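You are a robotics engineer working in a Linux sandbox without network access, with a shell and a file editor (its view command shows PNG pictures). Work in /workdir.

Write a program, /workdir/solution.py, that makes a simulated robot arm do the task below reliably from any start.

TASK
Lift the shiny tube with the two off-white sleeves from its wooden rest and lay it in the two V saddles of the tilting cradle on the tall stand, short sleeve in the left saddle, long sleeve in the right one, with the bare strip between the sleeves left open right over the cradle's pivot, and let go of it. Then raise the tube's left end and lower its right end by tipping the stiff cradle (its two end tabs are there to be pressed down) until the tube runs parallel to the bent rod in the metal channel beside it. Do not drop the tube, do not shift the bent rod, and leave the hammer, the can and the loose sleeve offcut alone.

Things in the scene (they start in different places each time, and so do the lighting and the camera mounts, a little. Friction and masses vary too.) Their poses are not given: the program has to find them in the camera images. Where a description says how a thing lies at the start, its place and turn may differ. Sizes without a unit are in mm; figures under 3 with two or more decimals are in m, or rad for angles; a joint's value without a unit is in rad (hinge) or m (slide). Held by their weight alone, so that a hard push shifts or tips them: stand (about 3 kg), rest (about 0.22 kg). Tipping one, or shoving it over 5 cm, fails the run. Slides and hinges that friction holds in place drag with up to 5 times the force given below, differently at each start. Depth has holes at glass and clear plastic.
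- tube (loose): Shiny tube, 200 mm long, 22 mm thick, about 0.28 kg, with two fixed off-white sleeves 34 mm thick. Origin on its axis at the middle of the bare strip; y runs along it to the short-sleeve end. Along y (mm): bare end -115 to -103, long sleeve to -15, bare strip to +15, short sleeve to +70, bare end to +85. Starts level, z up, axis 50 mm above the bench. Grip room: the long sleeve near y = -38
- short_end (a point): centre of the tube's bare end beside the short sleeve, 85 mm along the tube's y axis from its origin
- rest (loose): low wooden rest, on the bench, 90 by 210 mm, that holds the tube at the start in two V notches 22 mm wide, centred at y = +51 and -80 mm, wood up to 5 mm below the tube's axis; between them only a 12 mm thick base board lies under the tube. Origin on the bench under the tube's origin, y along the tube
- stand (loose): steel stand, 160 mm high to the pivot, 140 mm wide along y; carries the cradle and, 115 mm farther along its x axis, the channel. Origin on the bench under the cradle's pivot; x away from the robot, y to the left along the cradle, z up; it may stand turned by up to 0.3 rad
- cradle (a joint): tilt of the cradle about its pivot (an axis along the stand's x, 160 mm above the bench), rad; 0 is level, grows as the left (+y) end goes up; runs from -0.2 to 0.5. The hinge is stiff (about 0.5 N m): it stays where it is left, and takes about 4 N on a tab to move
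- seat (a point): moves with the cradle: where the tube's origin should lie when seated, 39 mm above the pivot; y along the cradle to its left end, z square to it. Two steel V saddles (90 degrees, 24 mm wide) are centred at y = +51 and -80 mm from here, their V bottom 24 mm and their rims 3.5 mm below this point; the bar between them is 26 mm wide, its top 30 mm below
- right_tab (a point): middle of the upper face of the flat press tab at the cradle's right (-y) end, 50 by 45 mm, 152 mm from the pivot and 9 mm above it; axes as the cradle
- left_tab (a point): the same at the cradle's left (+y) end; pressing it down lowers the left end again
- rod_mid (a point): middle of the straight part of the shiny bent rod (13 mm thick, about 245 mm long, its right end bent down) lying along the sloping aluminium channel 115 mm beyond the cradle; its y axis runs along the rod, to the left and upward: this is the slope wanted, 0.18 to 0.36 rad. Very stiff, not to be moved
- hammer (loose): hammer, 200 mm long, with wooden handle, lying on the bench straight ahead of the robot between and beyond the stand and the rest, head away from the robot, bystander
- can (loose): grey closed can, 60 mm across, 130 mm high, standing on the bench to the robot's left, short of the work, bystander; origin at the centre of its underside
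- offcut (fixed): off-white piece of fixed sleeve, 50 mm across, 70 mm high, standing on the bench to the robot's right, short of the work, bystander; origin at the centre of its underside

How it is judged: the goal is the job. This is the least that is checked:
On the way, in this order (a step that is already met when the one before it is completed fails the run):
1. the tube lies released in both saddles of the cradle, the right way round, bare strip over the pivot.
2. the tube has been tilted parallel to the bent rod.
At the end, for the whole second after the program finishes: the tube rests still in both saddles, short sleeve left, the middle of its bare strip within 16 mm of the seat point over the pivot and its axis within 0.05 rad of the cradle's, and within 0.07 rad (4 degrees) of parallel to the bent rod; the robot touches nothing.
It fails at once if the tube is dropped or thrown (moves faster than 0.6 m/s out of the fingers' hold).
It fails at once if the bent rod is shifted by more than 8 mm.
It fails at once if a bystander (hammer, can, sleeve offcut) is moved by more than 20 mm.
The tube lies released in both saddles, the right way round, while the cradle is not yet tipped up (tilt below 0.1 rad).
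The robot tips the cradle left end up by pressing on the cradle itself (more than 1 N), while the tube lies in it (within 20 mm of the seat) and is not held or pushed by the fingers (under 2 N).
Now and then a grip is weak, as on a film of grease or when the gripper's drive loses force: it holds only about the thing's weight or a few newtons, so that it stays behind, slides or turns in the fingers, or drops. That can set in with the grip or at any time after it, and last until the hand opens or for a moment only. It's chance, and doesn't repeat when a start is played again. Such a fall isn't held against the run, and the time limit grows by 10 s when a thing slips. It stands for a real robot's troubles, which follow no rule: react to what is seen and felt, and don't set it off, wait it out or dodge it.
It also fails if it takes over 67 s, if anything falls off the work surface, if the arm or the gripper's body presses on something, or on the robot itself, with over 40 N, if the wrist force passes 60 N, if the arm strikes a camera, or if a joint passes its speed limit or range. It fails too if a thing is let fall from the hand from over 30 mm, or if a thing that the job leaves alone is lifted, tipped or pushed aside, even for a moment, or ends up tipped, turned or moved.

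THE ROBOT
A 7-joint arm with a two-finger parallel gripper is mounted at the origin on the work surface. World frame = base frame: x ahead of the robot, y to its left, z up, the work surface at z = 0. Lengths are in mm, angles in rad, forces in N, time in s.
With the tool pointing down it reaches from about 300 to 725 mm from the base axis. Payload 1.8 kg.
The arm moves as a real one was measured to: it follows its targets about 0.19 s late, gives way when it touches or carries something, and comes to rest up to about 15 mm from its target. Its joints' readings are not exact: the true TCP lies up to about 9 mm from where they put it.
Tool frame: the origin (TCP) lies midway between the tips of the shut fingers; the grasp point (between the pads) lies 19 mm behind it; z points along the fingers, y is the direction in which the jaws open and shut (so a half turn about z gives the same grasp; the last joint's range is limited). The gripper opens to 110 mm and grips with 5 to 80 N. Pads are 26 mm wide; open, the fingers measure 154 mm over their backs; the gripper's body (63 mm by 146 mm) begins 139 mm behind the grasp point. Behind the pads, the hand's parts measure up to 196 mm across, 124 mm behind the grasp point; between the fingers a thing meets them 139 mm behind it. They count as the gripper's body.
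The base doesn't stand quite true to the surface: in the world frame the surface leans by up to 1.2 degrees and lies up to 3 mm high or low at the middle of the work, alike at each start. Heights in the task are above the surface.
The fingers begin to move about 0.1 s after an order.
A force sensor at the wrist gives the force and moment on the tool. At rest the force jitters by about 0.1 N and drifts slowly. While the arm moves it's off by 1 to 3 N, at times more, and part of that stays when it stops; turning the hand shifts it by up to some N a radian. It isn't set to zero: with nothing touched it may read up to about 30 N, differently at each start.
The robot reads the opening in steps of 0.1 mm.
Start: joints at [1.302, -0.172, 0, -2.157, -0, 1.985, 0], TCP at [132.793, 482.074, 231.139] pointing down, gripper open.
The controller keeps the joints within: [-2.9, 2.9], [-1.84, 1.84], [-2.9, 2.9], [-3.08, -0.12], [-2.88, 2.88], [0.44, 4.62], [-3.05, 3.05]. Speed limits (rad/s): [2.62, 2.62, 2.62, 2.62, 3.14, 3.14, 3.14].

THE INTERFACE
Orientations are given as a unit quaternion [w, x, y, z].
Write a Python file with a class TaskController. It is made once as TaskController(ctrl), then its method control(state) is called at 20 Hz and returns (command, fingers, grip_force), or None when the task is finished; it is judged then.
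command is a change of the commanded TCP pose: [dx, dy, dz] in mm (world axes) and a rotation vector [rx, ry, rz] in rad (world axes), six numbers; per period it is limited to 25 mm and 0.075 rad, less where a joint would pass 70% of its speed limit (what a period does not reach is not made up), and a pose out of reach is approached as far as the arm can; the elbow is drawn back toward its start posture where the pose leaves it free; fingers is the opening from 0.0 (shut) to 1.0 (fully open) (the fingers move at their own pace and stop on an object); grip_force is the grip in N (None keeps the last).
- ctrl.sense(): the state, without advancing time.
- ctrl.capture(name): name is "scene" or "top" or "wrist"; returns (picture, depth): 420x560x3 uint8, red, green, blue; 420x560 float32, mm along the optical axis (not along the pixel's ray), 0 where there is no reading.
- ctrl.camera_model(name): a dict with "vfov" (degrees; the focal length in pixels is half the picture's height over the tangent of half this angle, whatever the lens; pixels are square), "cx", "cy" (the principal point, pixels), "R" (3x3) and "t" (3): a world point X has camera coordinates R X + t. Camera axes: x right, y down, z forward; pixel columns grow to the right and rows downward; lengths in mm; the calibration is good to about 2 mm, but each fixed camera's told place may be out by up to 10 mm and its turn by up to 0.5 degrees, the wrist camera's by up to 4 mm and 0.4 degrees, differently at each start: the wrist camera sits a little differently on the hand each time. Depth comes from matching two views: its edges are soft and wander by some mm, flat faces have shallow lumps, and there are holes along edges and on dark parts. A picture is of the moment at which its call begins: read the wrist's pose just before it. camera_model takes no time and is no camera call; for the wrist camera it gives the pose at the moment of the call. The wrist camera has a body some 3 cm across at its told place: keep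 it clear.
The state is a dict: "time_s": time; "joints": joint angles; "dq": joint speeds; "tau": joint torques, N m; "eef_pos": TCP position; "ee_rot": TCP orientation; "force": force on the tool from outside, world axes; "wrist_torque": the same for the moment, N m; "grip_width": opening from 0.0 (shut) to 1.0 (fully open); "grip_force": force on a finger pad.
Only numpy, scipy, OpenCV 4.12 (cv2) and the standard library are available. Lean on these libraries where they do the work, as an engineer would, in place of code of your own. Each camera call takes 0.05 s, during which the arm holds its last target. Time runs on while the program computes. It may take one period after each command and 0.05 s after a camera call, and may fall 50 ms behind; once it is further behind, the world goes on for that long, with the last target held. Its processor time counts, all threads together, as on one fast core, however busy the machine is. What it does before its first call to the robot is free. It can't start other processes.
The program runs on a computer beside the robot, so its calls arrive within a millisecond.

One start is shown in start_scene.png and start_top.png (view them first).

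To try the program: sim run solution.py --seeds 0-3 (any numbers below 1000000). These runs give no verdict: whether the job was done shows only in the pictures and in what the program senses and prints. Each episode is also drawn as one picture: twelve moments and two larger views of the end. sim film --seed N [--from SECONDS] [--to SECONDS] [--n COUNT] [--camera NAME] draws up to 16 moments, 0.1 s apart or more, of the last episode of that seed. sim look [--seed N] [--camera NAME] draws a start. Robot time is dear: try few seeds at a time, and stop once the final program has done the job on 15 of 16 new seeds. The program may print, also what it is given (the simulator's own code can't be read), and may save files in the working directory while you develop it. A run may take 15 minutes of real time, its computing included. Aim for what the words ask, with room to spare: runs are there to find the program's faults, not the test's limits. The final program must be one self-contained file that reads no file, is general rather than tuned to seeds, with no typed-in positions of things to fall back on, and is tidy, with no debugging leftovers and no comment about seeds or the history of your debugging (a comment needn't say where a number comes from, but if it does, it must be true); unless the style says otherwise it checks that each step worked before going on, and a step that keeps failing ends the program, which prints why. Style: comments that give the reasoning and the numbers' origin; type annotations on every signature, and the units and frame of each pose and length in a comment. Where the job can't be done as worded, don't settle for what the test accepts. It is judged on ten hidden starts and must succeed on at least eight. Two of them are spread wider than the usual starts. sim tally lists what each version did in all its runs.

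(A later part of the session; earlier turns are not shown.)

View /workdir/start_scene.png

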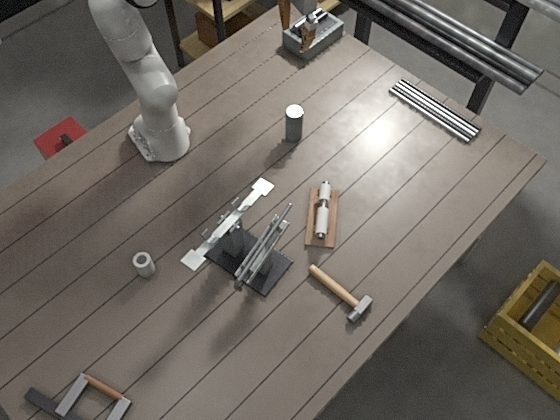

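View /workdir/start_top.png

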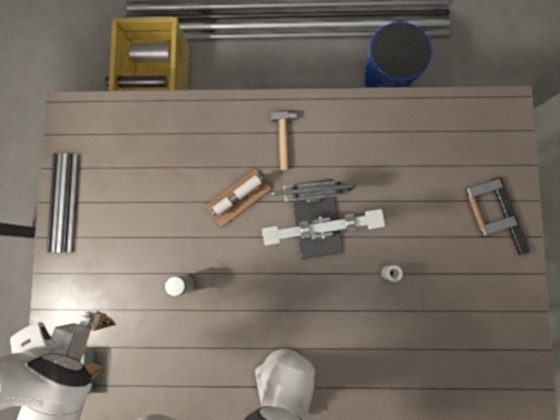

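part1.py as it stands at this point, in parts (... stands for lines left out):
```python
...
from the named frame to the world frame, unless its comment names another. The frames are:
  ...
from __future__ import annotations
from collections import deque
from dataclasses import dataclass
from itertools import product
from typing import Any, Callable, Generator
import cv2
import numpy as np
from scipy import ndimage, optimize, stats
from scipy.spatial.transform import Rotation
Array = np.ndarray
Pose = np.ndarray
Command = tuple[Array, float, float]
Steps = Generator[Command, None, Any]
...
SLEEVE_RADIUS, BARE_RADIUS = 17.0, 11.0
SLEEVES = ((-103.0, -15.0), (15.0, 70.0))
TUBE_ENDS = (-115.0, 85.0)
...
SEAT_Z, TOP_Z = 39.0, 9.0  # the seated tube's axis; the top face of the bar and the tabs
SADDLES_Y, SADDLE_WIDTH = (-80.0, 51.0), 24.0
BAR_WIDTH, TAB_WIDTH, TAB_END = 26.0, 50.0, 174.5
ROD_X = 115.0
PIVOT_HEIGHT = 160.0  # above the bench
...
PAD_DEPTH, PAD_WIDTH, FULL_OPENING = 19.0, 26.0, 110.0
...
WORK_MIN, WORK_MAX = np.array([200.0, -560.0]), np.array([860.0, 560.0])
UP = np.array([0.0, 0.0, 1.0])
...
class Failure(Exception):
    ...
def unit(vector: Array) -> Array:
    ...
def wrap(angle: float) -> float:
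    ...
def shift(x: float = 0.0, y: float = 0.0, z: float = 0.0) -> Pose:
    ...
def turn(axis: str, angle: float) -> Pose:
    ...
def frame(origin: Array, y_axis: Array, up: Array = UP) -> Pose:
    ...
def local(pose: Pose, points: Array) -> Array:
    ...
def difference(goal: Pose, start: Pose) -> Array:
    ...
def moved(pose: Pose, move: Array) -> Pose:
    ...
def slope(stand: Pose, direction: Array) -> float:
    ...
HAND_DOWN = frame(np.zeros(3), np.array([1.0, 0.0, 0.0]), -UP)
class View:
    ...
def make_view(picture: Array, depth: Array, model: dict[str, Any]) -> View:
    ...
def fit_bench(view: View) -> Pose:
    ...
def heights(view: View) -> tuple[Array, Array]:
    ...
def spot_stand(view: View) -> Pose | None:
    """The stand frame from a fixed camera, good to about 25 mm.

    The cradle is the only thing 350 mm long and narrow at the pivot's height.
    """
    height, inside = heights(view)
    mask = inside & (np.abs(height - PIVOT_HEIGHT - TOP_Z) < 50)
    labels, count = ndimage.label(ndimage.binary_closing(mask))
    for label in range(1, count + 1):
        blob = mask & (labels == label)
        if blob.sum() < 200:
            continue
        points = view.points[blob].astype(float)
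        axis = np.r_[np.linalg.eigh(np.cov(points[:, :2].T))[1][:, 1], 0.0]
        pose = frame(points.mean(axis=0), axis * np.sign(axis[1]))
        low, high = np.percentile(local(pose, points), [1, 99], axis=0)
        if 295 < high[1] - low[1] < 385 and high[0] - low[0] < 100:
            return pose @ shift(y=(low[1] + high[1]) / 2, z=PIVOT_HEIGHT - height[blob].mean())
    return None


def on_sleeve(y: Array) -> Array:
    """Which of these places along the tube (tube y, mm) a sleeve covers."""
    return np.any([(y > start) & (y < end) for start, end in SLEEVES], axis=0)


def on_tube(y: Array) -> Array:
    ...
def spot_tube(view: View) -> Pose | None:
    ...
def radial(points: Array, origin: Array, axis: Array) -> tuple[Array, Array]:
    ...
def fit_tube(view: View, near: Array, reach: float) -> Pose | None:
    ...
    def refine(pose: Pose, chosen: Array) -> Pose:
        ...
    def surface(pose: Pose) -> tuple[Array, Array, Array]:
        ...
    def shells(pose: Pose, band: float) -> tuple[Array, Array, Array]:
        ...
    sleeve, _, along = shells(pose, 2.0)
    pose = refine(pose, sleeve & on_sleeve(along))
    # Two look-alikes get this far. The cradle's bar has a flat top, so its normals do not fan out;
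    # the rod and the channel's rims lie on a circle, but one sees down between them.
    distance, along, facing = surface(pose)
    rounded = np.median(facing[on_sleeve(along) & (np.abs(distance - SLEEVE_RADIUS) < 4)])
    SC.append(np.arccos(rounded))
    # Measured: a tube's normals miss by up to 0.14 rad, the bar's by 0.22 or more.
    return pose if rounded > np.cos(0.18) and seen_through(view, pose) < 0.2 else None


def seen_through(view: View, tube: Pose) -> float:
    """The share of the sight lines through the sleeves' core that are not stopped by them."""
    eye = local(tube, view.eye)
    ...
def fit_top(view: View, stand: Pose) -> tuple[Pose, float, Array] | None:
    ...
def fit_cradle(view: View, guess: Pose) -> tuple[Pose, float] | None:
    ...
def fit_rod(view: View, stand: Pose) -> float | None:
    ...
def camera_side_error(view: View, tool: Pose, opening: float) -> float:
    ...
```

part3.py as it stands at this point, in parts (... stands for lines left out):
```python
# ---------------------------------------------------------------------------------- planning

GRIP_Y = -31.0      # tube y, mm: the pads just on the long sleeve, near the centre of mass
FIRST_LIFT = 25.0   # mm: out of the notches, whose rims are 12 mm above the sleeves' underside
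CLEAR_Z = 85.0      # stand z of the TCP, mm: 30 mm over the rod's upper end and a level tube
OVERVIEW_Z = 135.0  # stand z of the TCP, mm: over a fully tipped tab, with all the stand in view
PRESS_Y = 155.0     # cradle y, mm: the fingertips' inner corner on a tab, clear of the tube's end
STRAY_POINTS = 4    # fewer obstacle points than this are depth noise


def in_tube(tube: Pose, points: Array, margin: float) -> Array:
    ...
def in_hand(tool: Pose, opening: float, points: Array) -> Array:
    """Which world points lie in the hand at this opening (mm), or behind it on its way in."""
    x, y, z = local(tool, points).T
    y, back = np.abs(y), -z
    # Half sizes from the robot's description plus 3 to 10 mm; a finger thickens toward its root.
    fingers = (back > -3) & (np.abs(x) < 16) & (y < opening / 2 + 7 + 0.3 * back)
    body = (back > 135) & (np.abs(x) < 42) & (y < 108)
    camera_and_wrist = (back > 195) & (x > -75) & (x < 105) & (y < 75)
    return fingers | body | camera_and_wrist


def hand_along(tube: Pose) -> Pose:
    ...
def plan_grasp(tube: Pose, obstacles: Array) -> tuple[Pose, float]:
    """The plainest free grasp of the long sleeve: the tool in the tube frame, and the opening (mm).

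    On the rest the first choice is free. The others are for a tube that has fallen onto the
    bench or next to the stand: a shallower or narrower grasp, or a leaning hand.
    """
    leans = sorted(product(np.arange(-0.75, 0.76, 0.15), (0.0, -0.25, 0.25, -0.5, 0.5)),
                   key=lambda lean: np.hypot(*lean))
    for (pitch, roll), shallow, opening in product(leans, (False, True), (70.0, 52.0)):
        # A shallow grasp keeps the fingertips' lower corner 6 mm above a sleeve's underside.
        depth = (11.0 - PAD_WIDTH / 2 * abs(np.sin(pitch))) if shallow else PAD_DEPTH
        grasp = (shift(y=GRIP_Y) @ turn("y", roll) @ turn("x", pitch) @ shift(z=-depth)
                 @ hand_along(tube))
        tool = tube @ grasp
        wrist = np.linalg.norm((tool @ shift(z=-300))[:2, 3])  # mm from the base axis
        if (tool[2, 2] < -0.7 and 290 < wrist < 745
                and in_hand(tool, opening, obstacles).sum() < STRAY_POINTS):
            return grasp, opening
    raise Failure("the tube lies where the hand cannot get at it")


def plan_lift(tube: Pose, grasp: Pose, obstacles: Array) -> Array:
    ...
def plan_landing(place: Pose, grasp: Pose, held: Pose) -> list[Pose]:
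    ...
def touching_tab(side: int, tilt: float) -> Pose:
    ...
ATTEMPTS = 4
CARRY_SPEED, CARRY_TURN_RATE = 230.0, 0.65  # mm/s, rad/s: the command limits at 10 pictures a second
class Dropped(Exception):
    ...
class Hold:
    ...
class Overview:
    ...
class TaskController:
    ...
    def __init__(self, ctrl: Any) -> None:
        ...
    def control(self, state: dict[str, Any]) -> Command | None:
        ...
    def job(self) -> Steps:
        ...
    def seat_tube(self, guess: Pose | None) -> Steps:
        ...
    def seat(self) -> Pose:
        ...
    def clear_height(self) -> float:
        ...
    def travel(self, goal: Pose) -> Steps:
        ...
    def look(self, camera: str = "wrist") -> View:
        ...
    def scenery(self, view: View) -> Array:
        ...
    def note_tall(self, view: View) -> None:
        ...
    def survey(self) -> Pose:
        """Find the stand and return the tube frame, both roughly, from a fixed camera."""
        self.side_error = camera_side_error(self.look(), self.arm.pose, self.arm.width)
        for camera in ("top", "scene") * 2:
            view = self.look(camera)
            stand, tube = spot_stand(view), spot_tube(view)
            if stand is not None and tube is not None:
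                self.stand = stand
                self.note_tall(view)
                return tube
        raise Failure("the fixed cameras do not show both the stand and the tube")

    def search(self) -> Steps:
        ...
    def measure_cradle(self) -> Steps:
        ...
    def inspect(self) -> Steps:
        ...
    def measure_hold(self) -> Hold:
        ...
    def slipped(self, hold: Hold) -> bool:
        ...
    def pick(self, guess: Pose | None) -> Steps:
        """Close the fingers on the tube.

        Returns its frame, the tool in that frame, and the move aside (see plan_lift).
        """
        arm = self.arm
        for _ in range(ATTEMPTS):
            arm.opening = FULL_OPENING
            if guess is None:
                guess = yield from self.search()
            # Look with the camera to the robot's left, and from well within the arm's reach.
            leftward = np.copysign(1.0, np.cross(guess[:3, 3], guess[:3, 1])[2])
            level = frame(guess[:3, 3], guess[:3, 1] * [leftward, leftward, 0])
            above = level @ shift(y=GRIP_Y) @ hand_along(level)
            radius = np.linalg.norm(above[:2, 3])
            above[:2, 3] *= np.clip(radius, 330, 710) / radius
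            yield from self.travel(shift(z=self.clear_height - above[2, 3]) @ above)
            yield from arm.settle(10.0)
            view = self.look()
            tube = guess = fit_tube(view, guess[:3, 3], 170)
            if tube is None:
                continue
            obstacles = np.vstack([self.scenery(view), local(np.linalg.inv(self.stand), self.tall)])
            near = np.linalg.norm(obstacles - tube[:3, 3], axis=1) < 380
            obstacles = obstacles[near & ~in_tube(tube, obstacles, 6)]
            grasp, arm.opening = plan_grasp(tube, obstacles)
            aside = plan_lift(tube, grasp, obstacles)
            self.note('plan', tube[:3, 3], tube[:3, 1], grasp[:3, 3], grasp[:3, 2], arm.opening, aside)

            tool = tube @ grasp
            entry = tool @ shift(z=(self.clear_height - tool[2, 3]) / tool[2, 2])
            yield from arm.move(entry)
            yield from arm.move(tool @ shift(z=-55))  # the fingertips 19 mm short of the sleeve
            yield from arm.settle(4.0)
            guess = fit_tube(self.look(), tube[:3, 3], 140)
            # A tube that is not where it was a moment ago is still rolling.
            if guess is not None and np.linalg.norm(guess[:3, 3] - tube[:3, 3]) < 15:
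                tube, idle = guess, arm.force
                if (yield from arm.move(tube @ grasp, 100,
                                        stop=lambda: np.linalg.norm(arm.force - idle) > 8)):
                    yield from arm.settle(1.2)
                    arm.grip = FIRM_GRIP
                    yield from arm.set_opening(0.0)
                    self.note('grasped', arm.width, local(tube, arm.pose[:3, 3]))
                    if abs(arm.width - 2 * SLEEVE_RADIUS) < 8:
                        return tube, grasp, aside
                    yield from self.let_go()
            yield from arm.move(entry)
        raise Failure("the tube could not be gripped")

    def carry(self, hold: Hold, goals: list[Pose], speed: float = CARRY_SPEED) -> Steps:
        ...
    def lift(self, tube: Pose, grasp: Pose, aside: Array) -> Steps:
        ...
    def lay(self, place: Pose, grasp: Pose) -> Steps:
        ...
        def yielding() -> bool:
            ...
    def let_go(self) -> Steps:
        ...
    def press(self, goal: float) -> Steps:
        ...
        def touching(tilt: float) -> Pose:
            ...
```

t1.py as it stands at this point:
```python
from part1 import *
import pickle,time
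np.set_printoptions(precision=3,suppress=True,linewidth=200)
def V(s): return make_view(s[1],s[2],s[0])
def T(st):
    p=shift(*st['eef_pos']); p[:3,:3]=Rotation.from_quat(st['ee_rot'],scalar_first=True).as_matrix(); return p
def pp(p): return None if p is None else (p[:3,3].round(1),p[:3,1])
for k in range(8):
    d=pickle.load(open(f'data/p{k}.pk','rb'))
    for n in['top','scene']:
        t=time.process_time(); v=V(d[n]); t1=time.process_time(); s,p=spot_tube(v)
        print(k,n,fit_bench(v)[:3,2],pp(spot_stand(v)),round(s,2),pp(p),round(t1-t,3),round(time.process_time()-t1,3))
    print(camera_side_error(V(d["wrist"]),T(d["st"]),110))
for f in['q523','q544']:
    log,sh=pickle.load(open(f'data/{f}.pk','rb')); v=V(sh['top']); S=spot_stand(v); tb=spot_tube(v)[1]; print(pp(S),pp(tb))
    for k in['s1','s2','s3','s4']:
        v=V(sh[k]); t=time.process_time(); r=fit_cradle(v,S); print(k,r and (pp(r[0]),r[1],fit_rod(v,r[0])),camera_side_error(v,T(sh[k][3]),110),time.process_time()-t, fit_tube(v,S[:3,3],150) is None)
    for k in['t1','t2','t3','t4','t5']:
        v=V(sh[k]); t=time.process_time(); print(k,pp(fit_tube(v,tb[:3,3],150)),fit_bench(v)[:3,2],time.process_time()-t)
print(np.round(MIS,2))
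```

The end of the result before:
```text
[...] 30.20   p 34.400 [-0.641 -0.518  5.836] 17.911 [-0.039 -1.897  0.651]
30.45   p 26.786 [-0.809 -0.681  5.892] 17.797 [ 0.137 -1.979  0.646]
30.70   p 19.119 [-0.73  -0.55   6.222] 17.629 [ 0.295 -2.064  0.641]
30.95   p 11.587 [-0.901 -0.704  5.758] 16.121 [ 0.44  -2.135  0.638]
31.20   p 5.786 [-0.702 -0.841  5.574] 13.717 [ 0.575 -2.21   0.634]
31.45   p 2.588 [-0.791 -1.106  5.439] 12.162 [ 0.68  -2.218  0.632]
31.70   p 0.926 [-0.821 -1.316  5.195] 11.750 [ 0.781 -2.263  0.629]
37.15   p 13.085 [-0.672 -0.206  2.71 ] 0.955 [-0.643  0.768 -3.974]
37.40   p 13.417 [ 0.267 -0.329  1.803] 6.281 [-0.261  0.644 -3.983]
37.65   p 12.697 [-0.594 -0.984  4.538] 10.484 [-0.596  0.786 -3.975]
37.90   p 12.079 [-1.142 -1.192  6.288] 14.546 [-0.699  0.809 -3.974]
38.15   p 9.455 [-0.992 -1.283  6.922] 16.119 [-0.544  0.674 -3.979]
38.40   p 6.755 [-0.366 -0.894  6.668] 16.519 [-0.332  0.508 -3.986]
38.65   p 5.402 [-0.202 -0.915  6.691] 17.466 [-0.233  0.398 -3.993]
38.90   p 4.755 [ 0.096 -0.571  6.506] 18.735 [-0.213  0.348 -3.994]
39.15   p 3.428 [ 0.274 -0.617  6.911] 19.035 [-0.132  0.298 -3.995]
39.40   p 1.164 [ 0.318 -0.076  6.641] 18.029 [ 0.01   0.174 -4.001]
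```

```bash
cd /workdir; python3 - <<'E'
s=open('/workdir/part1.py').read()
a=s.index("    mask = inside & (np.abs(height - PIVOT"); b=s.index("def on_sleeve")
s=s[:a]+'''    # The lower floor takes in a tab tipped far down; the higher one cuts off the 130 mm can.
    for floor in (120.0, 142.0):
        mask = inside & (height > floor) & (height < PIVOT_HEIGHT + 60)
        labels, count = ndimage.label(ndimage.binary_closing(mask))
        for blob in (mask & (labels == label) for label in range(1, count + 1)):
            if blob.sum() < 200:
                continue
            points = view.points[blob].astype(float)
            axis = np.r_[np.linalg.eigh(np.cov(points[:, :2].T))[1][:, 1], 0.0]
            pose = frame(points.mean(axis=0), axis * np.sign(axis[1]))
            low, high = np.percentile(local(pose, points), [1, 99], axis=0)
            if 295 < high[1] - low[1] < 375 and high[0] - low[0] < 90:
                return pose @ shift(y=(low[1] + high[1]) / 2, z=PIVOT_HEIGHT - height[blob].mean())
    return None


'''+s[b:]
open('/workdir/part1.py','w').write(s)
s=open('/workdir/part3.py').read()
s=s.replace('''        for camera in ("top", "scene") * 2:
            view = self.look(camera)
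            stand, tube = spot_stand(view), spot_tube(view)
            if stand is not None and tube is not None:
                self.stand = stand
                self.note_tall(view)
                return tube
''','''        stand = tube = None
        for camera in ("top", "scene") * 2:
            view = self.look(camera)
            if stand is None and (stand := spot_stand(view)) is not None:
                self.stand = stand
                self.note_tall(view)
            if tube is None:
                tube = spot_tube(view)
            if stand is not None and tube is not None:
                return tube
''').replace("note_tall","remember_tall")
s=s.replace("~in_tube(tube, obstacles, 6)]","~in_tube(tube, obstacles, 10)]  # with its blurred rim").replace("(back > -3)","(back > -2)").replace("plus 3 to 10 mm","plus 2 to 10 mm")
s=s.replace("keeps the fingertips' lower corner 6 mm above","keeps the fingertips' lower corner 7 mm above").replace("(11.0 - PAD_WIDTH","(10.0 - PAD_WIDTH")
open('/workdir/part3.py','w').write(s)
E
cat > build.sh <<'E'
cat part1.py part2.py part3.py | grep -v -e 'self\.note(' -e 'SC\.append' -e '^SC=' > solution.py
E
sh build.sh; cat > t4.py <<'E'
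from solution import *
import pickle,glob
np.set_printoptions(precision=2,suppress=True,linewidth=200)
V=lambda s: make_view(s[1],s[2],s[0])
for f in sorted(glob.glob('data/r*.pk')):
    log,sh,S=pickle.load(open(f,'rb'))
    for s in sh:
        if s[4]!='wrist' or s[3]['eef_pos'][2]<230 or s[3]['grip_width']<.9: continue
        v=V(s); t=fit_tube(v,s[3]['eef_pos']*[1,1,.1],170)
        if t is None or t[2,3]>100: continue
        P=v.points[::2,::2][v.smooth[::2,::2]]; P=P[P[:,2]<230]; P=P[~in_tube(t,P,10)]
        g,o=plan_grasp(t,P); print(f,round(s[3]['time_s'],1),t[:3,3],g[:3,3],g[:3,2],o,plan_lift(t,g,P))
for k in range(8):
    d=pickle.load(open(f'data/p{k}.pk','rb')); print([spot_stand(V(d[n]))[:3,3] for n in('top','scene')])
E
python3 t4.py; awk 'length>100' solution.py; python3 -m pyflakes solution.py 2>&1 | head; sed -n '/^# -* task/,$p' solution.py
```

```text
data/r474_-284.pk 5.9 [540.65 246.08  55.18] [  0. -31. -19.] [ 0.  0. -1.] 70.0 [0. 0. 0.]
data/r474_-284.pk 21.8 [413.24  -8.58  20.6 ] [  0. -31. -10.] [ 0.  0. -1.] 70.0 [ 0. 25.  0.]
data/r520_148.pk 4.2 [ 480.37 -148.79   49.94] [  0. -31. -19.] [ 0.  0. -1.] 70.0 [0. 0. 0.]
data/r526_135.pk 4.8 [ 585.33 -335.99   56.73] [  0. -31. -19.] [ 0.  0. -1.] 70.0 [0. 0. 0.]
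data/r526_135.pk 21.4 [396.08 -75.18  20.09] [  0.   -29.18  -5.88] [ 0.    0.3  -0.96] 70.0 [0. 0. 0.]
[array([562.76, 168.89, 167.63]), array([551.79, 184.5 , 162.7 ])]
[array([523.23, 204.72, 164.58]), array([510.68, 211.24, 169.1 ])]
[array([ 451.12, -197.94,  163.45]), array([ 452.59, -187.77,  153.15])]
[array([543.69, -93.35, 156.05]), array([554.43, -97.7 , 157.48])]
[array([514.49, 309.63, 151.23]), array([506.99, 311.44, 163.1 ])]
[array([ 428.86, -250.34,  152.13]), array([ 430.97, -256.25,  165.57])]
[array([ 423.15, -170.1 ,  160.04]), array([ 422.35, -156.58,  169.84])]
[array([525.56, 197.06, 160.92]), array([533.97, 206.65, 165.25])]
        self.trim = np.zeros(6)           # integral part of sent less reference; mm, rad, world axes
CARRY_SPEED, CARRY_TURN_RATE = 230.0, 0.65  # mm/s, rad/s: the command limits at 10 pictures a second
        """Measure the tube between the pads, or raise Dropped if the fingers have shut on nothing."""
                if (yield from self.carry(hold, [shift(z=self.clear_height - first[2, 3]) @ first])):
# -------------------------------------------------------------------------------------- task

ATTEMPTS = 4
CARRY_SPEED, CARRY_TURN_RATE = 230.0, 0.65  # mm/s, rad/s: the command limits at 10 pictures a second


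class Dropped(Exception):
    """The tube is not between the pads."""


@dataclass
class Hold:
    """The tube in the hand as last measured."""
    tube: Pose      # in the tool frame
    pixels: Array   # mask of the wrist picture's pixels on the tube
    depths: Array   # their depths, mm
    squeeze: float  # the force on a pad, N


@dataclass
class Overview:
    """What one wrist picture from above the stand shows."""
    tube: Pose | None
    seated: bool
    rod_slope: float  # in the stand frame


class TaskController:
    """Runs the job as a generator that yields one command per control period."""

    def __init__(self, ctrl: Any) -> None:
        self.ctrl = ctrl
        self.arm = Arm(ctrl)
        self.home: Pose = self.arm.pose  # tool; from here the arm hides nothing from the cameras
        self.side_error = 0.0            # mm along tool y, see camera_side_error
        self.stand: Pose = np.eye(4)
        self.tilt = 0.0                  # of the cradle
        self.tall = np.empty((0, 3))     # points on the stand and the can, stand frame, mm
        self.steps = self.job()

    def control(self, state: dict[str, Any]) -> Command | None:
        self.arm.state = state
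        try:
            return next(self.steps, None)
        except Failure as failure:
            print(f"Stopped at {self.arm.time:.1f} s: {failure}.")
            return None

    def job(self) -> Steps:
        guess = self.survey()
        yield from self.measure_cradle()
        overview = yield from self.seat_tube(guess)
        for _ in range(ATTEMPTS):
            yield from self.press(overview.rod_slope)
            overview = yield from self.inspect()
            if not overview.seated:
                raise Failure("the tube has left its seat")
            miss = slope(self.stand, overview.tube[:3, 1]) - overview.rod_slope
            if abs(miss) < 0.025:  # about a third of what is allowed
                print(f"Done: the tube is seated and {miss:+.3f} rad from the rod's slope.")
                return
        raise Failure("the cradle could not be set to the rod's slope")

    def seat_tube(self, guess: Pose | None) -> Steps:
        """Fetch the tube from about the tube frame `guess` until an Overview shows it seated."""
        for _ in range(ATTEMPTS):
            if self.tilt > 0.07:  # the tube must go in below 0.1
                yield from self.press(0.0)
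                yield from self.inspect()
            tube, grasp, aside = yield from self.pick(guess)
            try:
                if not (yield from self.lift(tube, grasp, aside)):
                    guess = tube
                    continue
                yield from self.lay(self.seat, grasp)
            except Dropped:
                print(f"The tube fell from the hand at {self.arm.time:.1f} s.")
                yield from self.let_go()
            overview = yield from self.inspect()
            if overview.seated and self.tilt < 0.09:
                return overview
            guess = overview.tube
        raise Failure("the tube could not be laid in the saddles")

    @property
    def seat(self) -> Pose:
        """The tube frame of a seated tube."""
        return self.stand @ turn("x", self.tilt) @ shift(z=SEAT_Z)

    @property
    def clear_height(self) -> float:
        """World z (mm) at which the TCP passes over everything; tipping raises the cradle's end."""
        return self.stand[2, 3] + CLEAR_Z + 100 * abs(self.tilt)

    def travel(self, goal: Pose) -> Steps:
        """Move the empty hand to a tool pose high over the work, rising first if it is lower."""
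        rise = goal[2, 3] - self.arm.reference[2, 3]
        if rise > 10:
            yield from self.arm.move(shift(z=rise) @ self.arm.reference)
        yield from self.arm.move(goal)

    # ----- looking

    def look(self, camera: str = "wrist") -> View:
        """Take a picture; afterwards `arm.pose` is the tool's pose at that moment."""
        self.arm.state = self.ctrl.sense()
        model = dict(self.ctrl.camera_model(camera))
        if camera == "wrist":
            model["t"] = model["t"] + model["R"] @ self.arm.pose[:3, 1] * self.side_error
        return make_view(*self.ctrl.capture(camera), model)

    def scenery(self, view: View) -> Array:
        """A thinned cloud of all that a picture shows below the hand; world frame, mm."""
        points = view.points[::2, ::2][view.smooth[::2, ::2]]
        return points[points[:, 2] < self.clear_height - 15]

    def remember_tall(self, view: View) -> None:
        """Remember what stands higher than the tube on its rest, since the hand hides it later."""
        points = local(self.stand, self.scenery(view))
        tall = (points[:, 2] > 90 - PIVOT_HEIGHT) & (np.linalg.norm(points, axis=1) < 700)
        self.tall = np.vstack([self.tall, points[tall]])

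    def survey(self) -> Pose:
        """Find the stand and return the tube frame, both roughly, from a fixed camera."""
        self.side_error = camera_side_error(self.look(), self.arm.pose, self.arm.width)
        stand = tube = None
        for camera in ("top", "scene") * 2:
            view = self.look(camera)
            if stand is None and (stand := spot_stand(view)) is not None:
                self.stand = stand
                self.remember_tall(view)
            if tube is None:
                tube = spot_tube(view)
            if stand is not None and tube is not None:
                return tube
        raise Failure("the fixed cameras do not show both the stand and the tube")

    def search(self) -> Steps:
        """Return the rough frame of a lost tube, taking the arm out of the picture if need be."""
        for _ in range(2):
            for camera in ("scene", "top"):
                tube = spot_tube(self.look(camera))
                if tube is not None:
                    return tube
            yield from self.travel(shift(z=self.clear_height - self.home[2, 3]) @ self.home)
            yield from self.arm.settle(15.0)
        raise Failure("the tube is nowhere to be seen")

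    def measure_cradle(self) -> Steps:
        """Measure the stand frame and the tilt from just above where the tube will be laid."""
        for _ in range(ATTEMPTS):
            yield from self.travel(self.stand @ shift(y=GRIP_Y, z=CLEAR_Z) @ HAND_DOWN)
            yield from self.arm.settle(8.0)
            view = self.look()
            found = fit_cradle(view, self.stand)
            if found is not None:
                self.stand, self.tilt = found
                self.remember_tall(view)
                return
        raise Failure("the wrist camera does not make out the cradle")

    def inspect(self) -> Steps:
        """Update the tilt and return an Overview.

        The tube, cradle and rod are measured in one picture, so the camera's turn drops out of
        the angles between them. At x = 42 mm both cradle and rod show between the open fingers.
        """
        self.arm.opening = FULL_OPENING
        yield from self.travel(self.stand @ shift(x=42, z=OVERVIEW_Z) @ HAND_DOWN)
        for _ in range(ATTEMPTS):
            yield from self.arm.settle(8.0)
            view = self.look()
            top, rod_slope = fit_top(view, self.stand), fit_rod(view, self.stand)
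            if top is None or rod_slope is None:
                continue
            self.tilt = top[1]
            tube = fit_tube(view, (self.seat @ shift(y=np.mean(TUBE_ENDS)))[:3, 3], 115)
            if tube is None:
                return Overview(fit_tube(view, self.stand[:3, 3], 350), False, rod_slope)
            x, y, z = np.abs(local(self.seat, tube[:3, 3]))
            askew = np.linalg.norm(tube[:3, 1] - self.seat[:3, 1])
            # Allowed are 16 mm and 0.05 rad; the rest is left for the errors of this measurement.
            return Overview(tube, max(x, z) < 7 and y < 11 and askew < 0.04, rod_slope)
        raise Failure("the wrist camera does not make out the cradle and the rod")

    def measure_hold(self) -> Hold:
        """Measure the tube between the pads, or raise Dropped if the fingers have shut on nothing."""
        for _ in range(ATTEMPTS):
            view, tool = self.look(), self.arm.pose
            pads = (tool @ shift(z=-PAD_DEPTH))[:3, 3]
            tube = fit_tube(view, pads, 150)
            if self.arm.width < 15 or (tube is not None and not in_tube(tube, pads, 8)):
                raise Dropped
            if tube is not None:
                break
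        else:
            # Gripped but not recognised: seen end on, hanging from the pads by its heavier side.
            tube = shift(*pads) @ frame(np.zeros(3), tool[:3, 0] * 0.15 - UP) @ shift(y=-GRIP_Y)
        pixels = view.smooth & (view.pale > 0) & in_tube(tube, view.points, 2)
        held = np.linalg.inv(tool) @ tube
        return Hold(held, pixels, view.depth[pixels], self.arm.state["grip_force"])

    def slipped(self, hold: Hold) -> bool:
        """Whether the grip has lost half its force, or a fifth of the tube's pixels moved 4 mm."""
        depths = self.ctrl.capture("wrist")[1][hold.pixels]
        changed = np.abs(depths - hold.depths)[depths > 0] > 4
        return (self.arm.state["grip_force"] < hold.squeeze / 2 or self.arm.width < 15
                or changed.sum() > 0.2 * changed.size)

    # ----- moving the tube

    def pick(self, guess: Pose | None) -> Steps:
        """Close the fingers on the tube.

        Returns its frame, the tool in that frame, and the move aside (see plan_lift).
        """
        arm = self.arm
        for _ in range(ATTEMPTS):
            arm.opening = FULL_OPENING
            if guess is None:
                guess = yield from self.search()
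            # Look with the camera to the robot's left, and from well within the arm's reach.
            leftward = np.copysign(1.0, np.cross(guess[:3, 3], guess[:3, 1])[2])
            level = frame(guess[:3, 3], guess[:3, 1] * [leftward, leftward, 0])
            above = level @ shift(y=GRIP_Y) @ hand_along(level)
            radius = np.linalg.norm(above[:2, 3])
            above[:2, 3] *= np.clip(radius, 330, 710) / radius
            yield from self.travel(shift(z=self.clear_height - above[2, 3]) @ above)
            yield from arm.settle(10.0)
            view = self.look()
            tube = guess = fit_tube(view, guess[:3, 3], 170)
            if tube is None:
                continue
            obstacles = np.vstack([self.scenery(view), local(np.linalg.inv(self.stand), self.tall)])
            near = np.linalg.norm(obstacles - tube[:3, 3], axis=1) < 380
            obstacles = obstacles[near & ~in_tube(tube, obstacles, 10)]  # with its blurred rim
            grasp, arm.opening = plan_grasp(tube, obstacles)
            aside = plan_lift(tube, grasp, obstacles)

            tool = tube @ grasp
            entry = tool @ shift(z=(self.clear_height - tool[2, 3]) / tool[2, 2])
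            yield from arm.move(entry)
            yield from arm.move(tool @ shift(z=-55))  # the fingertips 19 mm short of the sleeve
            yield from arm.settle(4.0)
            guess = fit_tube(self.look(), tube[:3, 3], 140)
            # A tube that is not where it was a moment ago is still rolling.
            if guess is not None and np.linalg.norm(guess[:3, 3] - tube[:3, 3]) < 15:
                tube, idle = guess, arm.force
                if (yield from arm.move(tube @ grasp, 100,
                                        stop=lambda: np.linalg.norm(arm.force - idle) > 8)):
                    yield from arm.settle(1.2)
                    arm.grip = FIRM_GRIP
                    yield from arm.set_opening(0.0)
                    if abs(arm.width - 2 * SLEEVE_RADIUS) < 8:
                        return tube, grasp, aside
                    yield from self.let_go()
            yield from arm.move(entry)
        raise Failure("the tube could not be gripped")

    def carry(self, hold: Hold, goals: list[Pose], speed: float = CARRY_SPEED) -> Steps:
        """Move through these tool poses, watching the tube; returns False as soon as it slips."""
        for goal in goals:
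            if not (yield from self.arm.move(goal, speed, CARRY_TURN_RATE,
                                             stop=lambda: self.slipped(hold))):
                print(f"The tube slipped in the fingers at {self.arm.time:.1f} s.")
                return False
        return True

    def lift(self, tube: Pose, grasp: Pose, aside: Array) -> Steps:
        """Raise the tube from the frame `tube`. If it slips there, put it back and return False.

        Only a fresh grip is sure to cure a weak one, and this is the nearest place to get one.
        """
        arm = self.arm
        try:
            hold = self.measure_hold()
            first = shift(z=FIRST_LIFT) @ arm.reference
            if (yield from self.carry(hold, [first], speed=60)):
                if aside.any():
                    yield from self.carry(hold, [shift(*aside) @ first])
                    return True
                if (yield from self.carry(hold, [shift(z=self.clear_height - first[2, 3]) @ first])):
                    return True
            yield from self.lay(tube, grasp)
        except Dropped:
            print(f"The tube stayed behind at {arm.time:.1f} s.")
            yield from self.let_go()
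        return False

    def lay(self, place: Pose, grasp: Pose) -> Steps:
        """Carry the tube to the tube frame `place`, lower it until it is borne, and let go."""
        arm = self.arm
        for _ in range(3 * ATTEMPTS):  # the way is planned anew after each slip
            hold = self.measure_hold()
            way = plan_landing(place, grasp, hold.tube)
            hover = shift(z=25) @ way[0]
            if min(np.linalg.norm(pose[:2, 3] - arm.reference[:2, 3]) for pose in way) > 40:
                hang = way[0][2, 3] - way[-1][2, 3]  # mm by which the tube's low end hangs down
                goals = [shift(z=self.clear_height + hang - pose[2, 3]) @ pose
                         for pose in (arm.reference, hover)] + [hover]
            else:
                goals = [hover] if len(way) > 1 or arm.reference[2, 3] > hover[2, 3] else []
            if (yield from self.carry(hold, goals)):
                yield from arm.settle(3.0)
                break
        else:
            raise Failure("the tube keeps slipping")

        hold = self.measure_hold()
        way = plan_landing(place, grasp, hold.tube)
        idle = arm.force

        def yielding() -> bool:
            """Ease the grip once the low end bears, so that the tube can swivel level."""
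            load = np.linalg.norm(arm.force - idle)
            if load > 3 and len(way) > 1:
                arm.grip = LIGHT_GRIP
            return load > 12

        for pose in way:
            if len(way) == 1 and arm.reference[2, 3] < pose[2, 3] + 9:
                break
            if not (yield from arm.move(shift(z=9) @ pose, 70, stop=yielding)):
                arm.halt()
                break
        yield from arm.settle(1.5 if len(way) == 1 else 6.0, patience=1.2)
        # 2 N is a sure touch, yet a third of what it takes at a saddle to tip the cradle.
        for _ in range(3):  # a touch well above the place is a glance off a saddle's flank
            touched = yield from arm.feel(shift(z=-7) @ way[-1], 15, 2.0)
            height = arm.pose[2, 3] - way[-1][2, 3]
            if not touched or height < 5:
                break
        yield from self.let_go()

    def let_go(self) -> Steps:
        """Open the fingers, 13 mm clear of a sleeve, and draw them back past the tube."""
        arm = self.arm
        yield from arm.hold(0.1)
        yield from arm.set_opening(60.0)
        if arm.width < 50:
            raise Failure("the fingers do not open")
        yield from arm.move(arm.reference @ shift(z=-45))

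    # ----- tipping the cradle

    def press(self, goal: float) -> Steps:
        """Tip the cradle to the tilt `goal` with the shut, upright fingers on one of its tabs."""
        arm = self.arm
        side = -1 if goal > self.tilt else 1

        def touching(tilt: float) -> Pose:
            return self.stand @ touching_tab(side, tilt)

        arm.opening = 0.0
        start = touching(self.tilt)
        yield from self.travel(shift(z=self.clear_height + 20 - start[2, 3]) @ start)
        yield from arm.move(shift(z=10) @ start, speed=200)
        yield from arm.settle(2.5)
        idle = arm.force
        if not (yield from arm.feel(shift(z=-20) @ start, 15, 1.5)):
            raise Failure("the fingers did not find the tab")
        # The height of the first touch belongs to the known tilt, which cancels the height errors.
        offset = arm.pose[2, 3] - start[2, 3]
        tilts = np.linspace(-0.3, 0.6, 46)[::side]  # from the tab's lowest to its highest
        levels = [touching(tilt)[2, 3] + offset for tilt in tilts]
        bottom = touching(goal)[2, 3] + offset
        end = arm.time + 10
        # The arm gives way under the load, so its target sinks until the measured height is right.
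        while (remaining := arm.pose[2, 3] - bottom) > 0 and arm.time < end:
            # The stiffest hinge takes 5 x 0.5 N m / 0.155 m = 16 N; about 25 N tips the stand.
            if np.linalg.norm(arm.force - idle) > 23:
                arm.halt()
                yield from arm.move(shift(z=20) @ arm.reference)
                raise Failure("the cradle does not yield to a safe force")
            speed = np.clip(1.5 * remaining, 5, 30)  # mm/s; slow near the end, as the arm lags
            tilt = np.interp(arm.pose[2, 3], levels, tilts)
            # Keep to the tab's arc, and give way to any force along the tab (3 mm/s for each N),
            # so that the fingers do not drag the stand.
            load, normal = arm.force - idle, self.stand[:3, :3] @ turn("x", tilt)[:3, 2]
            drift = difference(touching(tilt), arm.pose)
            drift[:3] += 3.0 * (load - (load @ normal) * normal)
            drift[2] = 0.0
            arm.trim += arm.PERIOD * drift
            target = touching(np.interp(arm.pose[2, 3] - speed * arm.LAG, levels, tilts))
            target[2, 3] = arm.reference[2, 3] - speed * arm.PERIOD
            yield from arm.step(target, trimming=False)
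        arm.halt()
```

```bash
cd /workdir; python3 - <<'E'
def rep(f,*ps):
    s=open(f).read()
    for a,b in ps:
        assert a in s,a
        s=s.replace(a,b)
    open(f,'w').write(s)
rep('part2.py',("# integral part of sent less reference; mm, rad, world axes","# integral part of the correction; mm, rad, world axes"))
rep('part3.py',("CARRY_SPEED, CARRY_TURN_RATE = 230.0, 0.65  # mm/s, rad/s: the command limits at 10 pictures a second","# With a picture in every period there are 10 commands a second, of at most 25 mm and 0.075 rad.\nCARRY_SPEED, CARRY_TURN_RATE = 230.0, 0.65  # mm/s, rad/s"),
("or raise Dropped if the fingers have shut on nothing.","or raise Dropped if it is not there."),
("                if (yield from self.carry(hold, [shift(z=self.clear_height - first[2, 3]) @ first])):","                high = shift(z=self.clear_height - first[2, 3]) @ first\n                if (yield from self.carry(hold, [high])):"),
("                if aside.any():\n","                if aside.any():  # once aside there is no straight way back, so the carry goes on\n"),
("mm: 30 mm over the rod's upper end and a level tube","mm: about 30 mm over the rod's end and a level tube"),
("        for pose in way:\n            if len(way) == 1","        for pose in way:  # down to 9 mm above the place; the rest is felt for\n            if len(way) == 1"),
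("            raise Failure(\"the tube keeps slipping\")\n\n        hold =","            raise Failure(\"the tube keeps slipping\")\n        yield from self.set_down(place, grasp)\n\n    def set_down(self, place: Pose, grasp: Pose) -> Steps:\n        \"\"\"Lower the tube from just over the tube frame `place` until it is borne, and let go.\"\"\"\n        arm = self.arm\n        hold ="),
("\"\"\"Carry the tube to the tube frame `place`, lower it until it is borne, and let go.\"\"\"","\"\"\"Carry the tube to the tube frame `place` and set it down; `grasp` is as planned.\"\"\""),
("the rest is left for the errors","the margin is for the errors"),("the rest is felt for","the last bit is felt for"))
rep('part1.py',("# Measured: a tube's normals miss by up to 0.14 rad, the bar's by 0.22 or more.","# The median normal misses by about 0.13 rad on the tube, as measured, and by over 0.2 if flat."))
E
sh build.sh; awk 'length>100' solution.py; grep -n 'note\|SC\b\|MIS' solution.py; sim run solution.py --seeds 100-107 | grep -v drawn
```

```text
seed 100: ran (29.92 s, 0.17 s of it while the program computed)
  peaks (forces smoothed over 0.04 s; joint_speed as a share of its limit): {'wrist_N': 6.31, 'joint_speed': 0.5}
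  printed:
    Done: the tube is seated and -0.011 rad from the rod's slope.
seed 101: ran (33.08 s, 0.23 s of it while the program computed)
  peaks (forces smoothed over 0.04 s; joint_speed as a share of its limit): {'wrist_N': 4.17, 'joint_speed': 0.36}
  printed:
    Done: the tube is seated and -0.001 rad from the rod's slope.
seed 102: ran (28.87 s, 0.12 s of it while the program computed)
  peaks (forces smoothed over 0.04 s; joint_speed as a share of its limit): {'wrist_N': 6.35, 'joint_speed': 0.49}
  printed:
    Done: the tube is seated and -0.008 rad from the rod's slope.
seed 103: ran (31.21 s, 0.11 s of it while the program computed)
  peaks (forces smoothed over 0.04 s; joint_speed as a share of its limit): {'wrist_N': 6.45, 'joint_speed': 0.42}
  printed:
    Done: the tube is seated and -0.005 rad from the rod's slope.
seed 104: ran (29.73 s, 0.08 s of it while the program computed)
  peaks (forces smoothed over 0.04 s; joint_speed as a share of its limit): {'wrist_N': 6.31, 'joint_speed': 0.29}
  printed:
    Done: the tube is seated and -0.008 rad from the rod's slope.
seed 105: ran (30.22 s, 0.12 s of it while the program computed)
  peaks (forces smoothed over 0.04 s; joint_speed as a share of its limit): {'wrist_N': 6.34, 'joint_speed': 0.35}
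  printed:
    Done: the tube is seated and -0.002 rad from the rod's slope.
seed 106: ran (32.77 s, 0.12 s of it while the program computed)
  peaks (forces smoothed over 0.04 s; joint_speed as a share of its limit): {'wrist_N': 6.35, 'joint_speed': 0.38}
  printed:
    Done: the tube is seated and -0.002 rad from the rod's slope.
seed 107: ran (31.17 s, 0.12 s of it while the program computed)
  peaks (forces smoothed over 0.04 s; joint_speed as a share of its limit): {'wrist_N': 6.39, 'joint_speed': 0.39}
  printed:
    Done: the tube is seated and -0.007 rad from the rod's slope.
8 run
```

```bash
cd /workdir; sim run solution.py --seeds 108-115 | grep -v drawn; sim tally | tail -3; python3 - <<'E'
import cv2,glob,numpy as np,os
ims=[]
for s in range(100,116):
    f=max(glob.glob(f'pics/film_*_{s}.png'),key=os.path.getmtime); im=cv2.imread(f)
    w=im[675:1075,130:480]; sc=cv2.resize(im[450+50:675-20,900+60:1200-60],None,fx=400/155,fy=400/155)[:400,:]
    t=np.hstack([w,sc]); cv2.putText(t,str(s),(5,25),0,.8,(0,255,255),2); ims.append(cv2.resize(t,None,fx=.62,fy=.62,interpolation=cv2.INTER_AREA))
cv2.imwrite('a.png',np.vstack([np.hstack(ims[i:i+4]) for i in range(0,16,4)]))
E
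```

View /workdir/a.png

```text
seed 108: ran (32.92 s, 0.12 s of it while the program computed)
  peaks (forces smoothed over 0.04 s; joint_speed as a share of its limit): {'wrist_N': 6.19, 'joint_speed': 0.33}
  printed:
    Done: the tube is seated and -0.010 rad from the rod's slope.
seed 109: ran (34.18 s, 0.13 s of it while the program computed)
  peaks (forces smoothed over 0.04 s; joint_speed as a share of its limit): {'wrist_N': 6.28, 'joint_speed': 0.49}
  printed:
    Done: the tube is seated and -0.001 rad from the rod's slope.
seed 110: ran (28.91 s, 0.11 s of it while the program computed)
  peaks (forces smoothed over 0.04 s; joint_speed as a share of its limit): {'wrist_N': 4.86, 'joint_speed': 0.36}
  printed:
    Done: the tube is seated and -0.004 rad from the rod's slope.
seed 111: ran (28.28 s, 0.13 s of it while the program computed)
  peaks (forces smoothed over 0.04 s; joint_speed as a share of its limit): {'wrist_N': 6.34, 'joint_speed': 0.48}
  printed:
    Done: the tube is seated and -0.012 rad from the rod's slope.
seed 112: ran (30.74 s, 0.09 s of it while the program computed)
  peaks (forces smoothed over 0.04 s; joint_speed as a share of its limit): {'wrist_N': 6.31, 'joint_speed': 0.29}
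  printed:
    Done: the tube is seated and -0.011 rad from the rod's slope.
seed 113: ran (29.63 s, 0.08 s of it while the program computed)
  peaks (forces smoothed over 0.04 s; joint_speed as a share of its limit): {'wrist_N': 6.24, 'joint_speed': 0.38}
  printed:
    The tube slipped in the fingers at 10.6 s.
    Done: the tube is seated and -0.008 rad from the rod's slope.
seed 114: ran (33.09 s, 0.14 s of it while the program computed)
  peaks (forces smoothed over 0.04 s; joint_speed as a share of its limit): {'wrist_N': 6.37, 'joint_speed': 0.47}
  printed:
    Done: the tube is seated and -0.011 rad from the rod's slope.
seed 115: ran (32.64 s, 0.09 s of it while the program computed)
  peaks (forces smoothed over 0.04 s; joint_speed as a share of its limit): {'wrist_N': 6.33, 'joint_speed': 0.48}
  printed:
    Done: the tube is seated and +0.000 rad from the rod's slope.
8 run
version 8, dev.py: 1 runs, on seeds 10; peak wrist force 7 N, highest fall 0 mm, largest shift of a thing to be left alone 2 mm
version 9, dev.py: 2 runs, on seeds 14-15; peak wrist force 6 N, highest fall 0 mm, largest shift of a thing to be left alone 26 mm
version 10, solution.py as it stands: 16 runs, on seeds 100-115; peak wrist force 6 N, highest fall 0 mm, largest shift of a thing to be left alone 2 mm
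```

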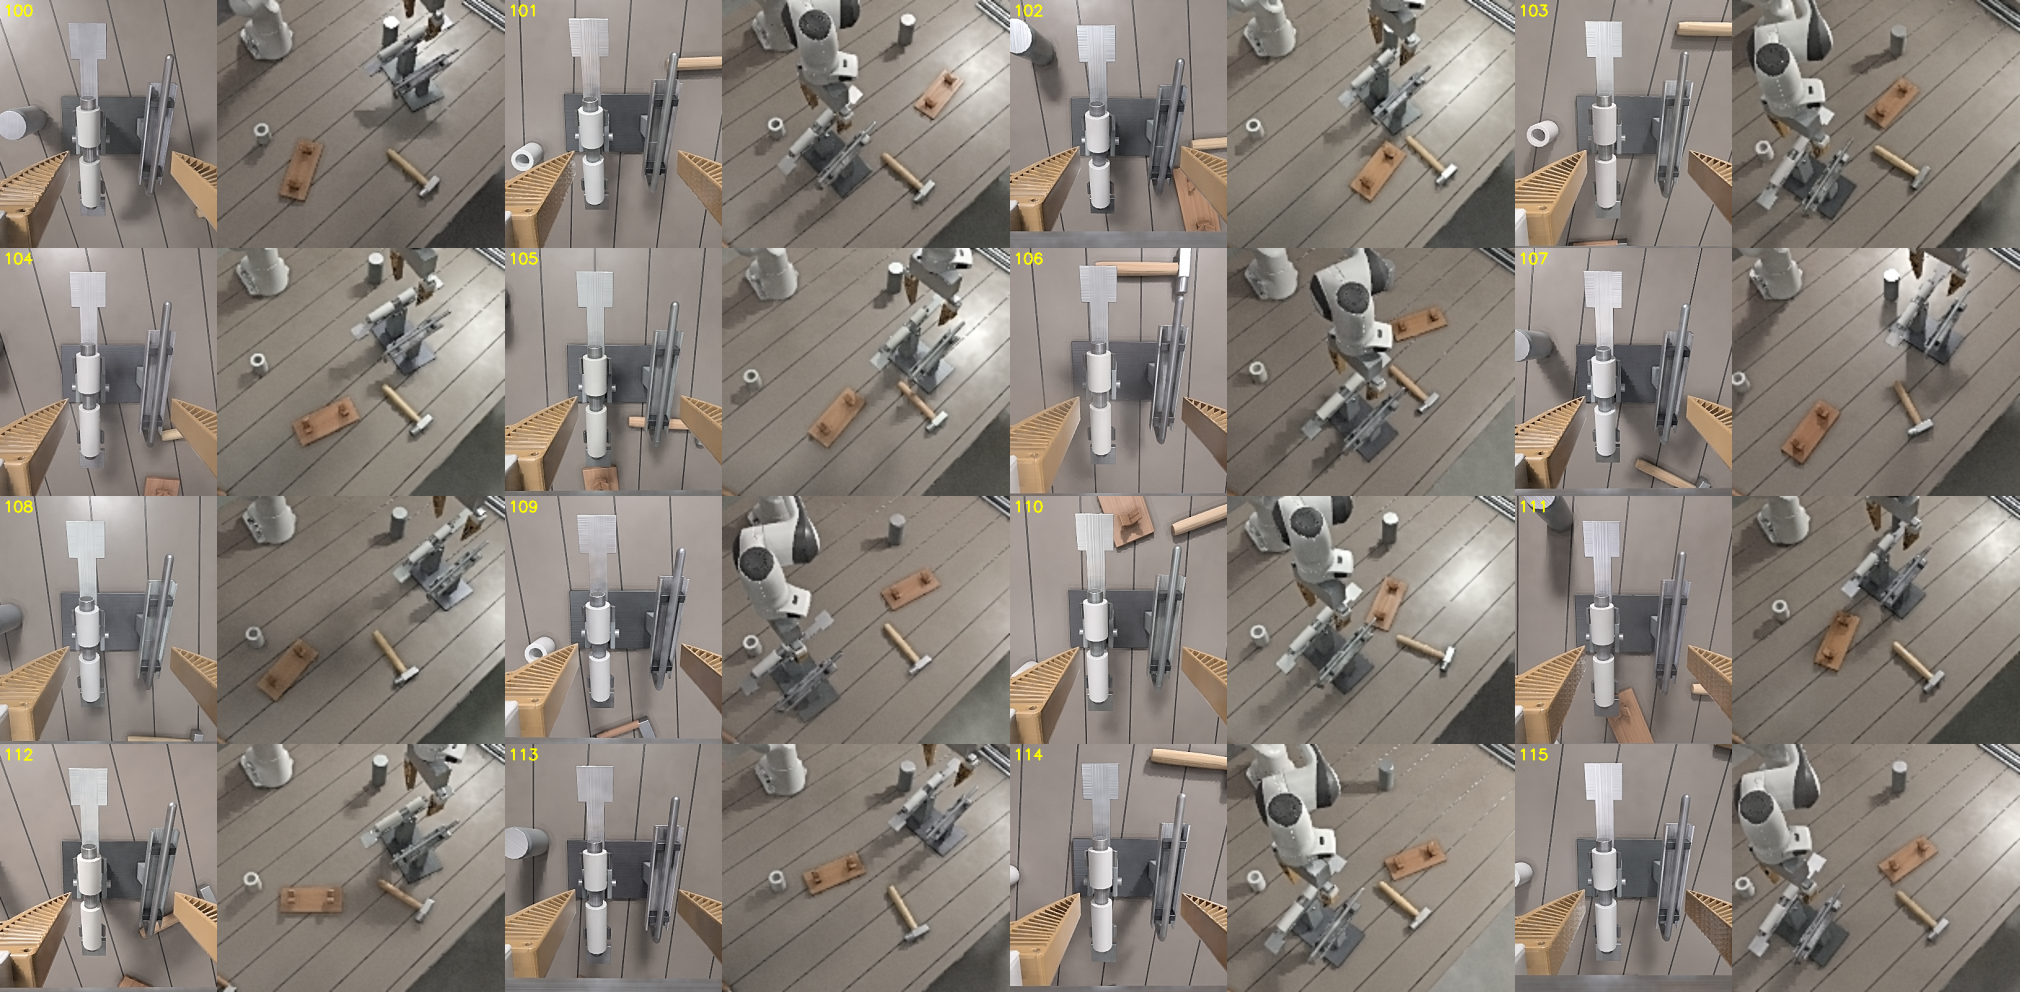

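```bash
cd /workdir; sim film --seed 113 --from 10 --to 13 --n 8 --camera wrist; sim film --seed 15 --from 9 --to 12 --n 8 --camera scene; python3 - <<'E'
import cv2,glob,os,numpy as np
fs=sorted(glob.glob('pics/part_*'),key=os.path.getmtime)[-2:]
cv2.imwrite('a.png',np.vstack([cv2.imread(f) for f in fs]))
E
sim tally; python3 -c "import ast;ast.parse(open('/workdir/solution.py').read())"; grep -n 'open(\|pickle\|seed' solution.py; wc -l solution.py
```

View /workdir/a.png

```text
picture: /workdir/pics/part_2_113.png
picture: /workdir/pics/part_3_15.png
version 1, probe.py: 8 runs, on seeds 0-7; peak wrist force 0 N, highest fall 0 mm, largest shift of a thing to be left alone 0 mm
version 2, probe2.py: 2 runs, on seeds 0-1; peak wrist force 3 N, highest fall 0 mm, largest shift of a thing to be left alone 0 mm
version 3, dev.py: 2 runs, on seeds 0-1; peak wrist force 7 N, highest fall 0 mm, largest shift of a thing to be left alone 2 mm
version 4, dev.py: 4 runs, on seeds 2-5; peak wrist force 7 N, highest fall 0 mm, largest shift of a thing to be left alone 3 mm
version 5, dev.py: 8 runs, on seeds 6-13; peak wrist force 7 N, highest fall 0 mm, largest shift of a thing to be left alone 2 mm
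version 6, dev.py: 4 runs, on seeds 14-17; peak wrist force 7 N, highest fall 190 mm, largest shift of a thing to be left alone 41 mm
version 7, dev.py: 2 runs, on seeds 14-15; peak wrist force 8 N, highest fall 0 mm, largest shift of a thing to be left alone 3 mm
version 8, dev.py: 1 runs, on seeds 10; peak wrist force 7 N, highest fall 0 mm, largest shift of a thing to be left alone 2 mm
version 9, dev.py: 2 runs, on seeds 14-15; peak wrist force 6 N, highest fall 0 mm, largest shift of a thing to be left alone 26 mm
version 10, solution.py as it stands: 16 runs, on seeds 100-115; peak wrist force 6 N, highest fall 0 mm, largest shift of a thing to be left alone 2 mm
1071 solution.py
```

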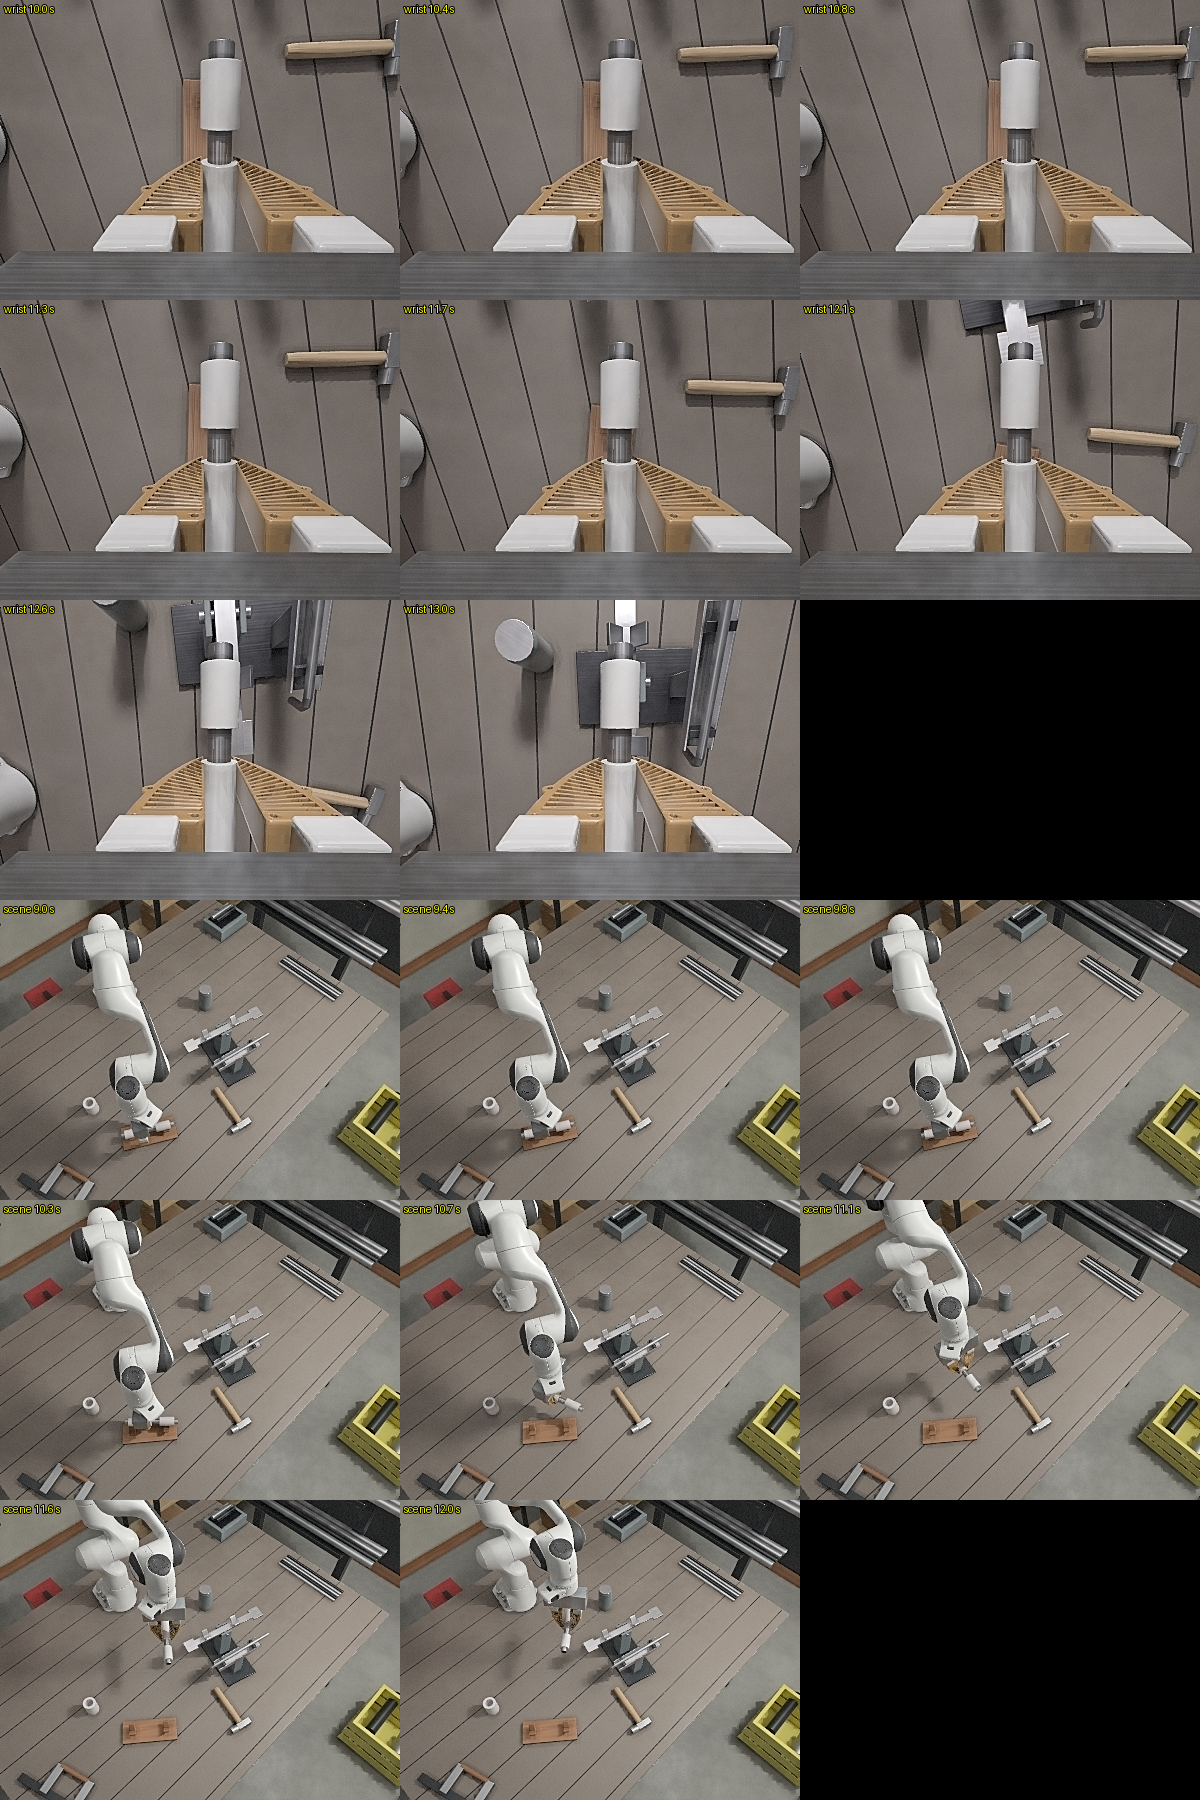

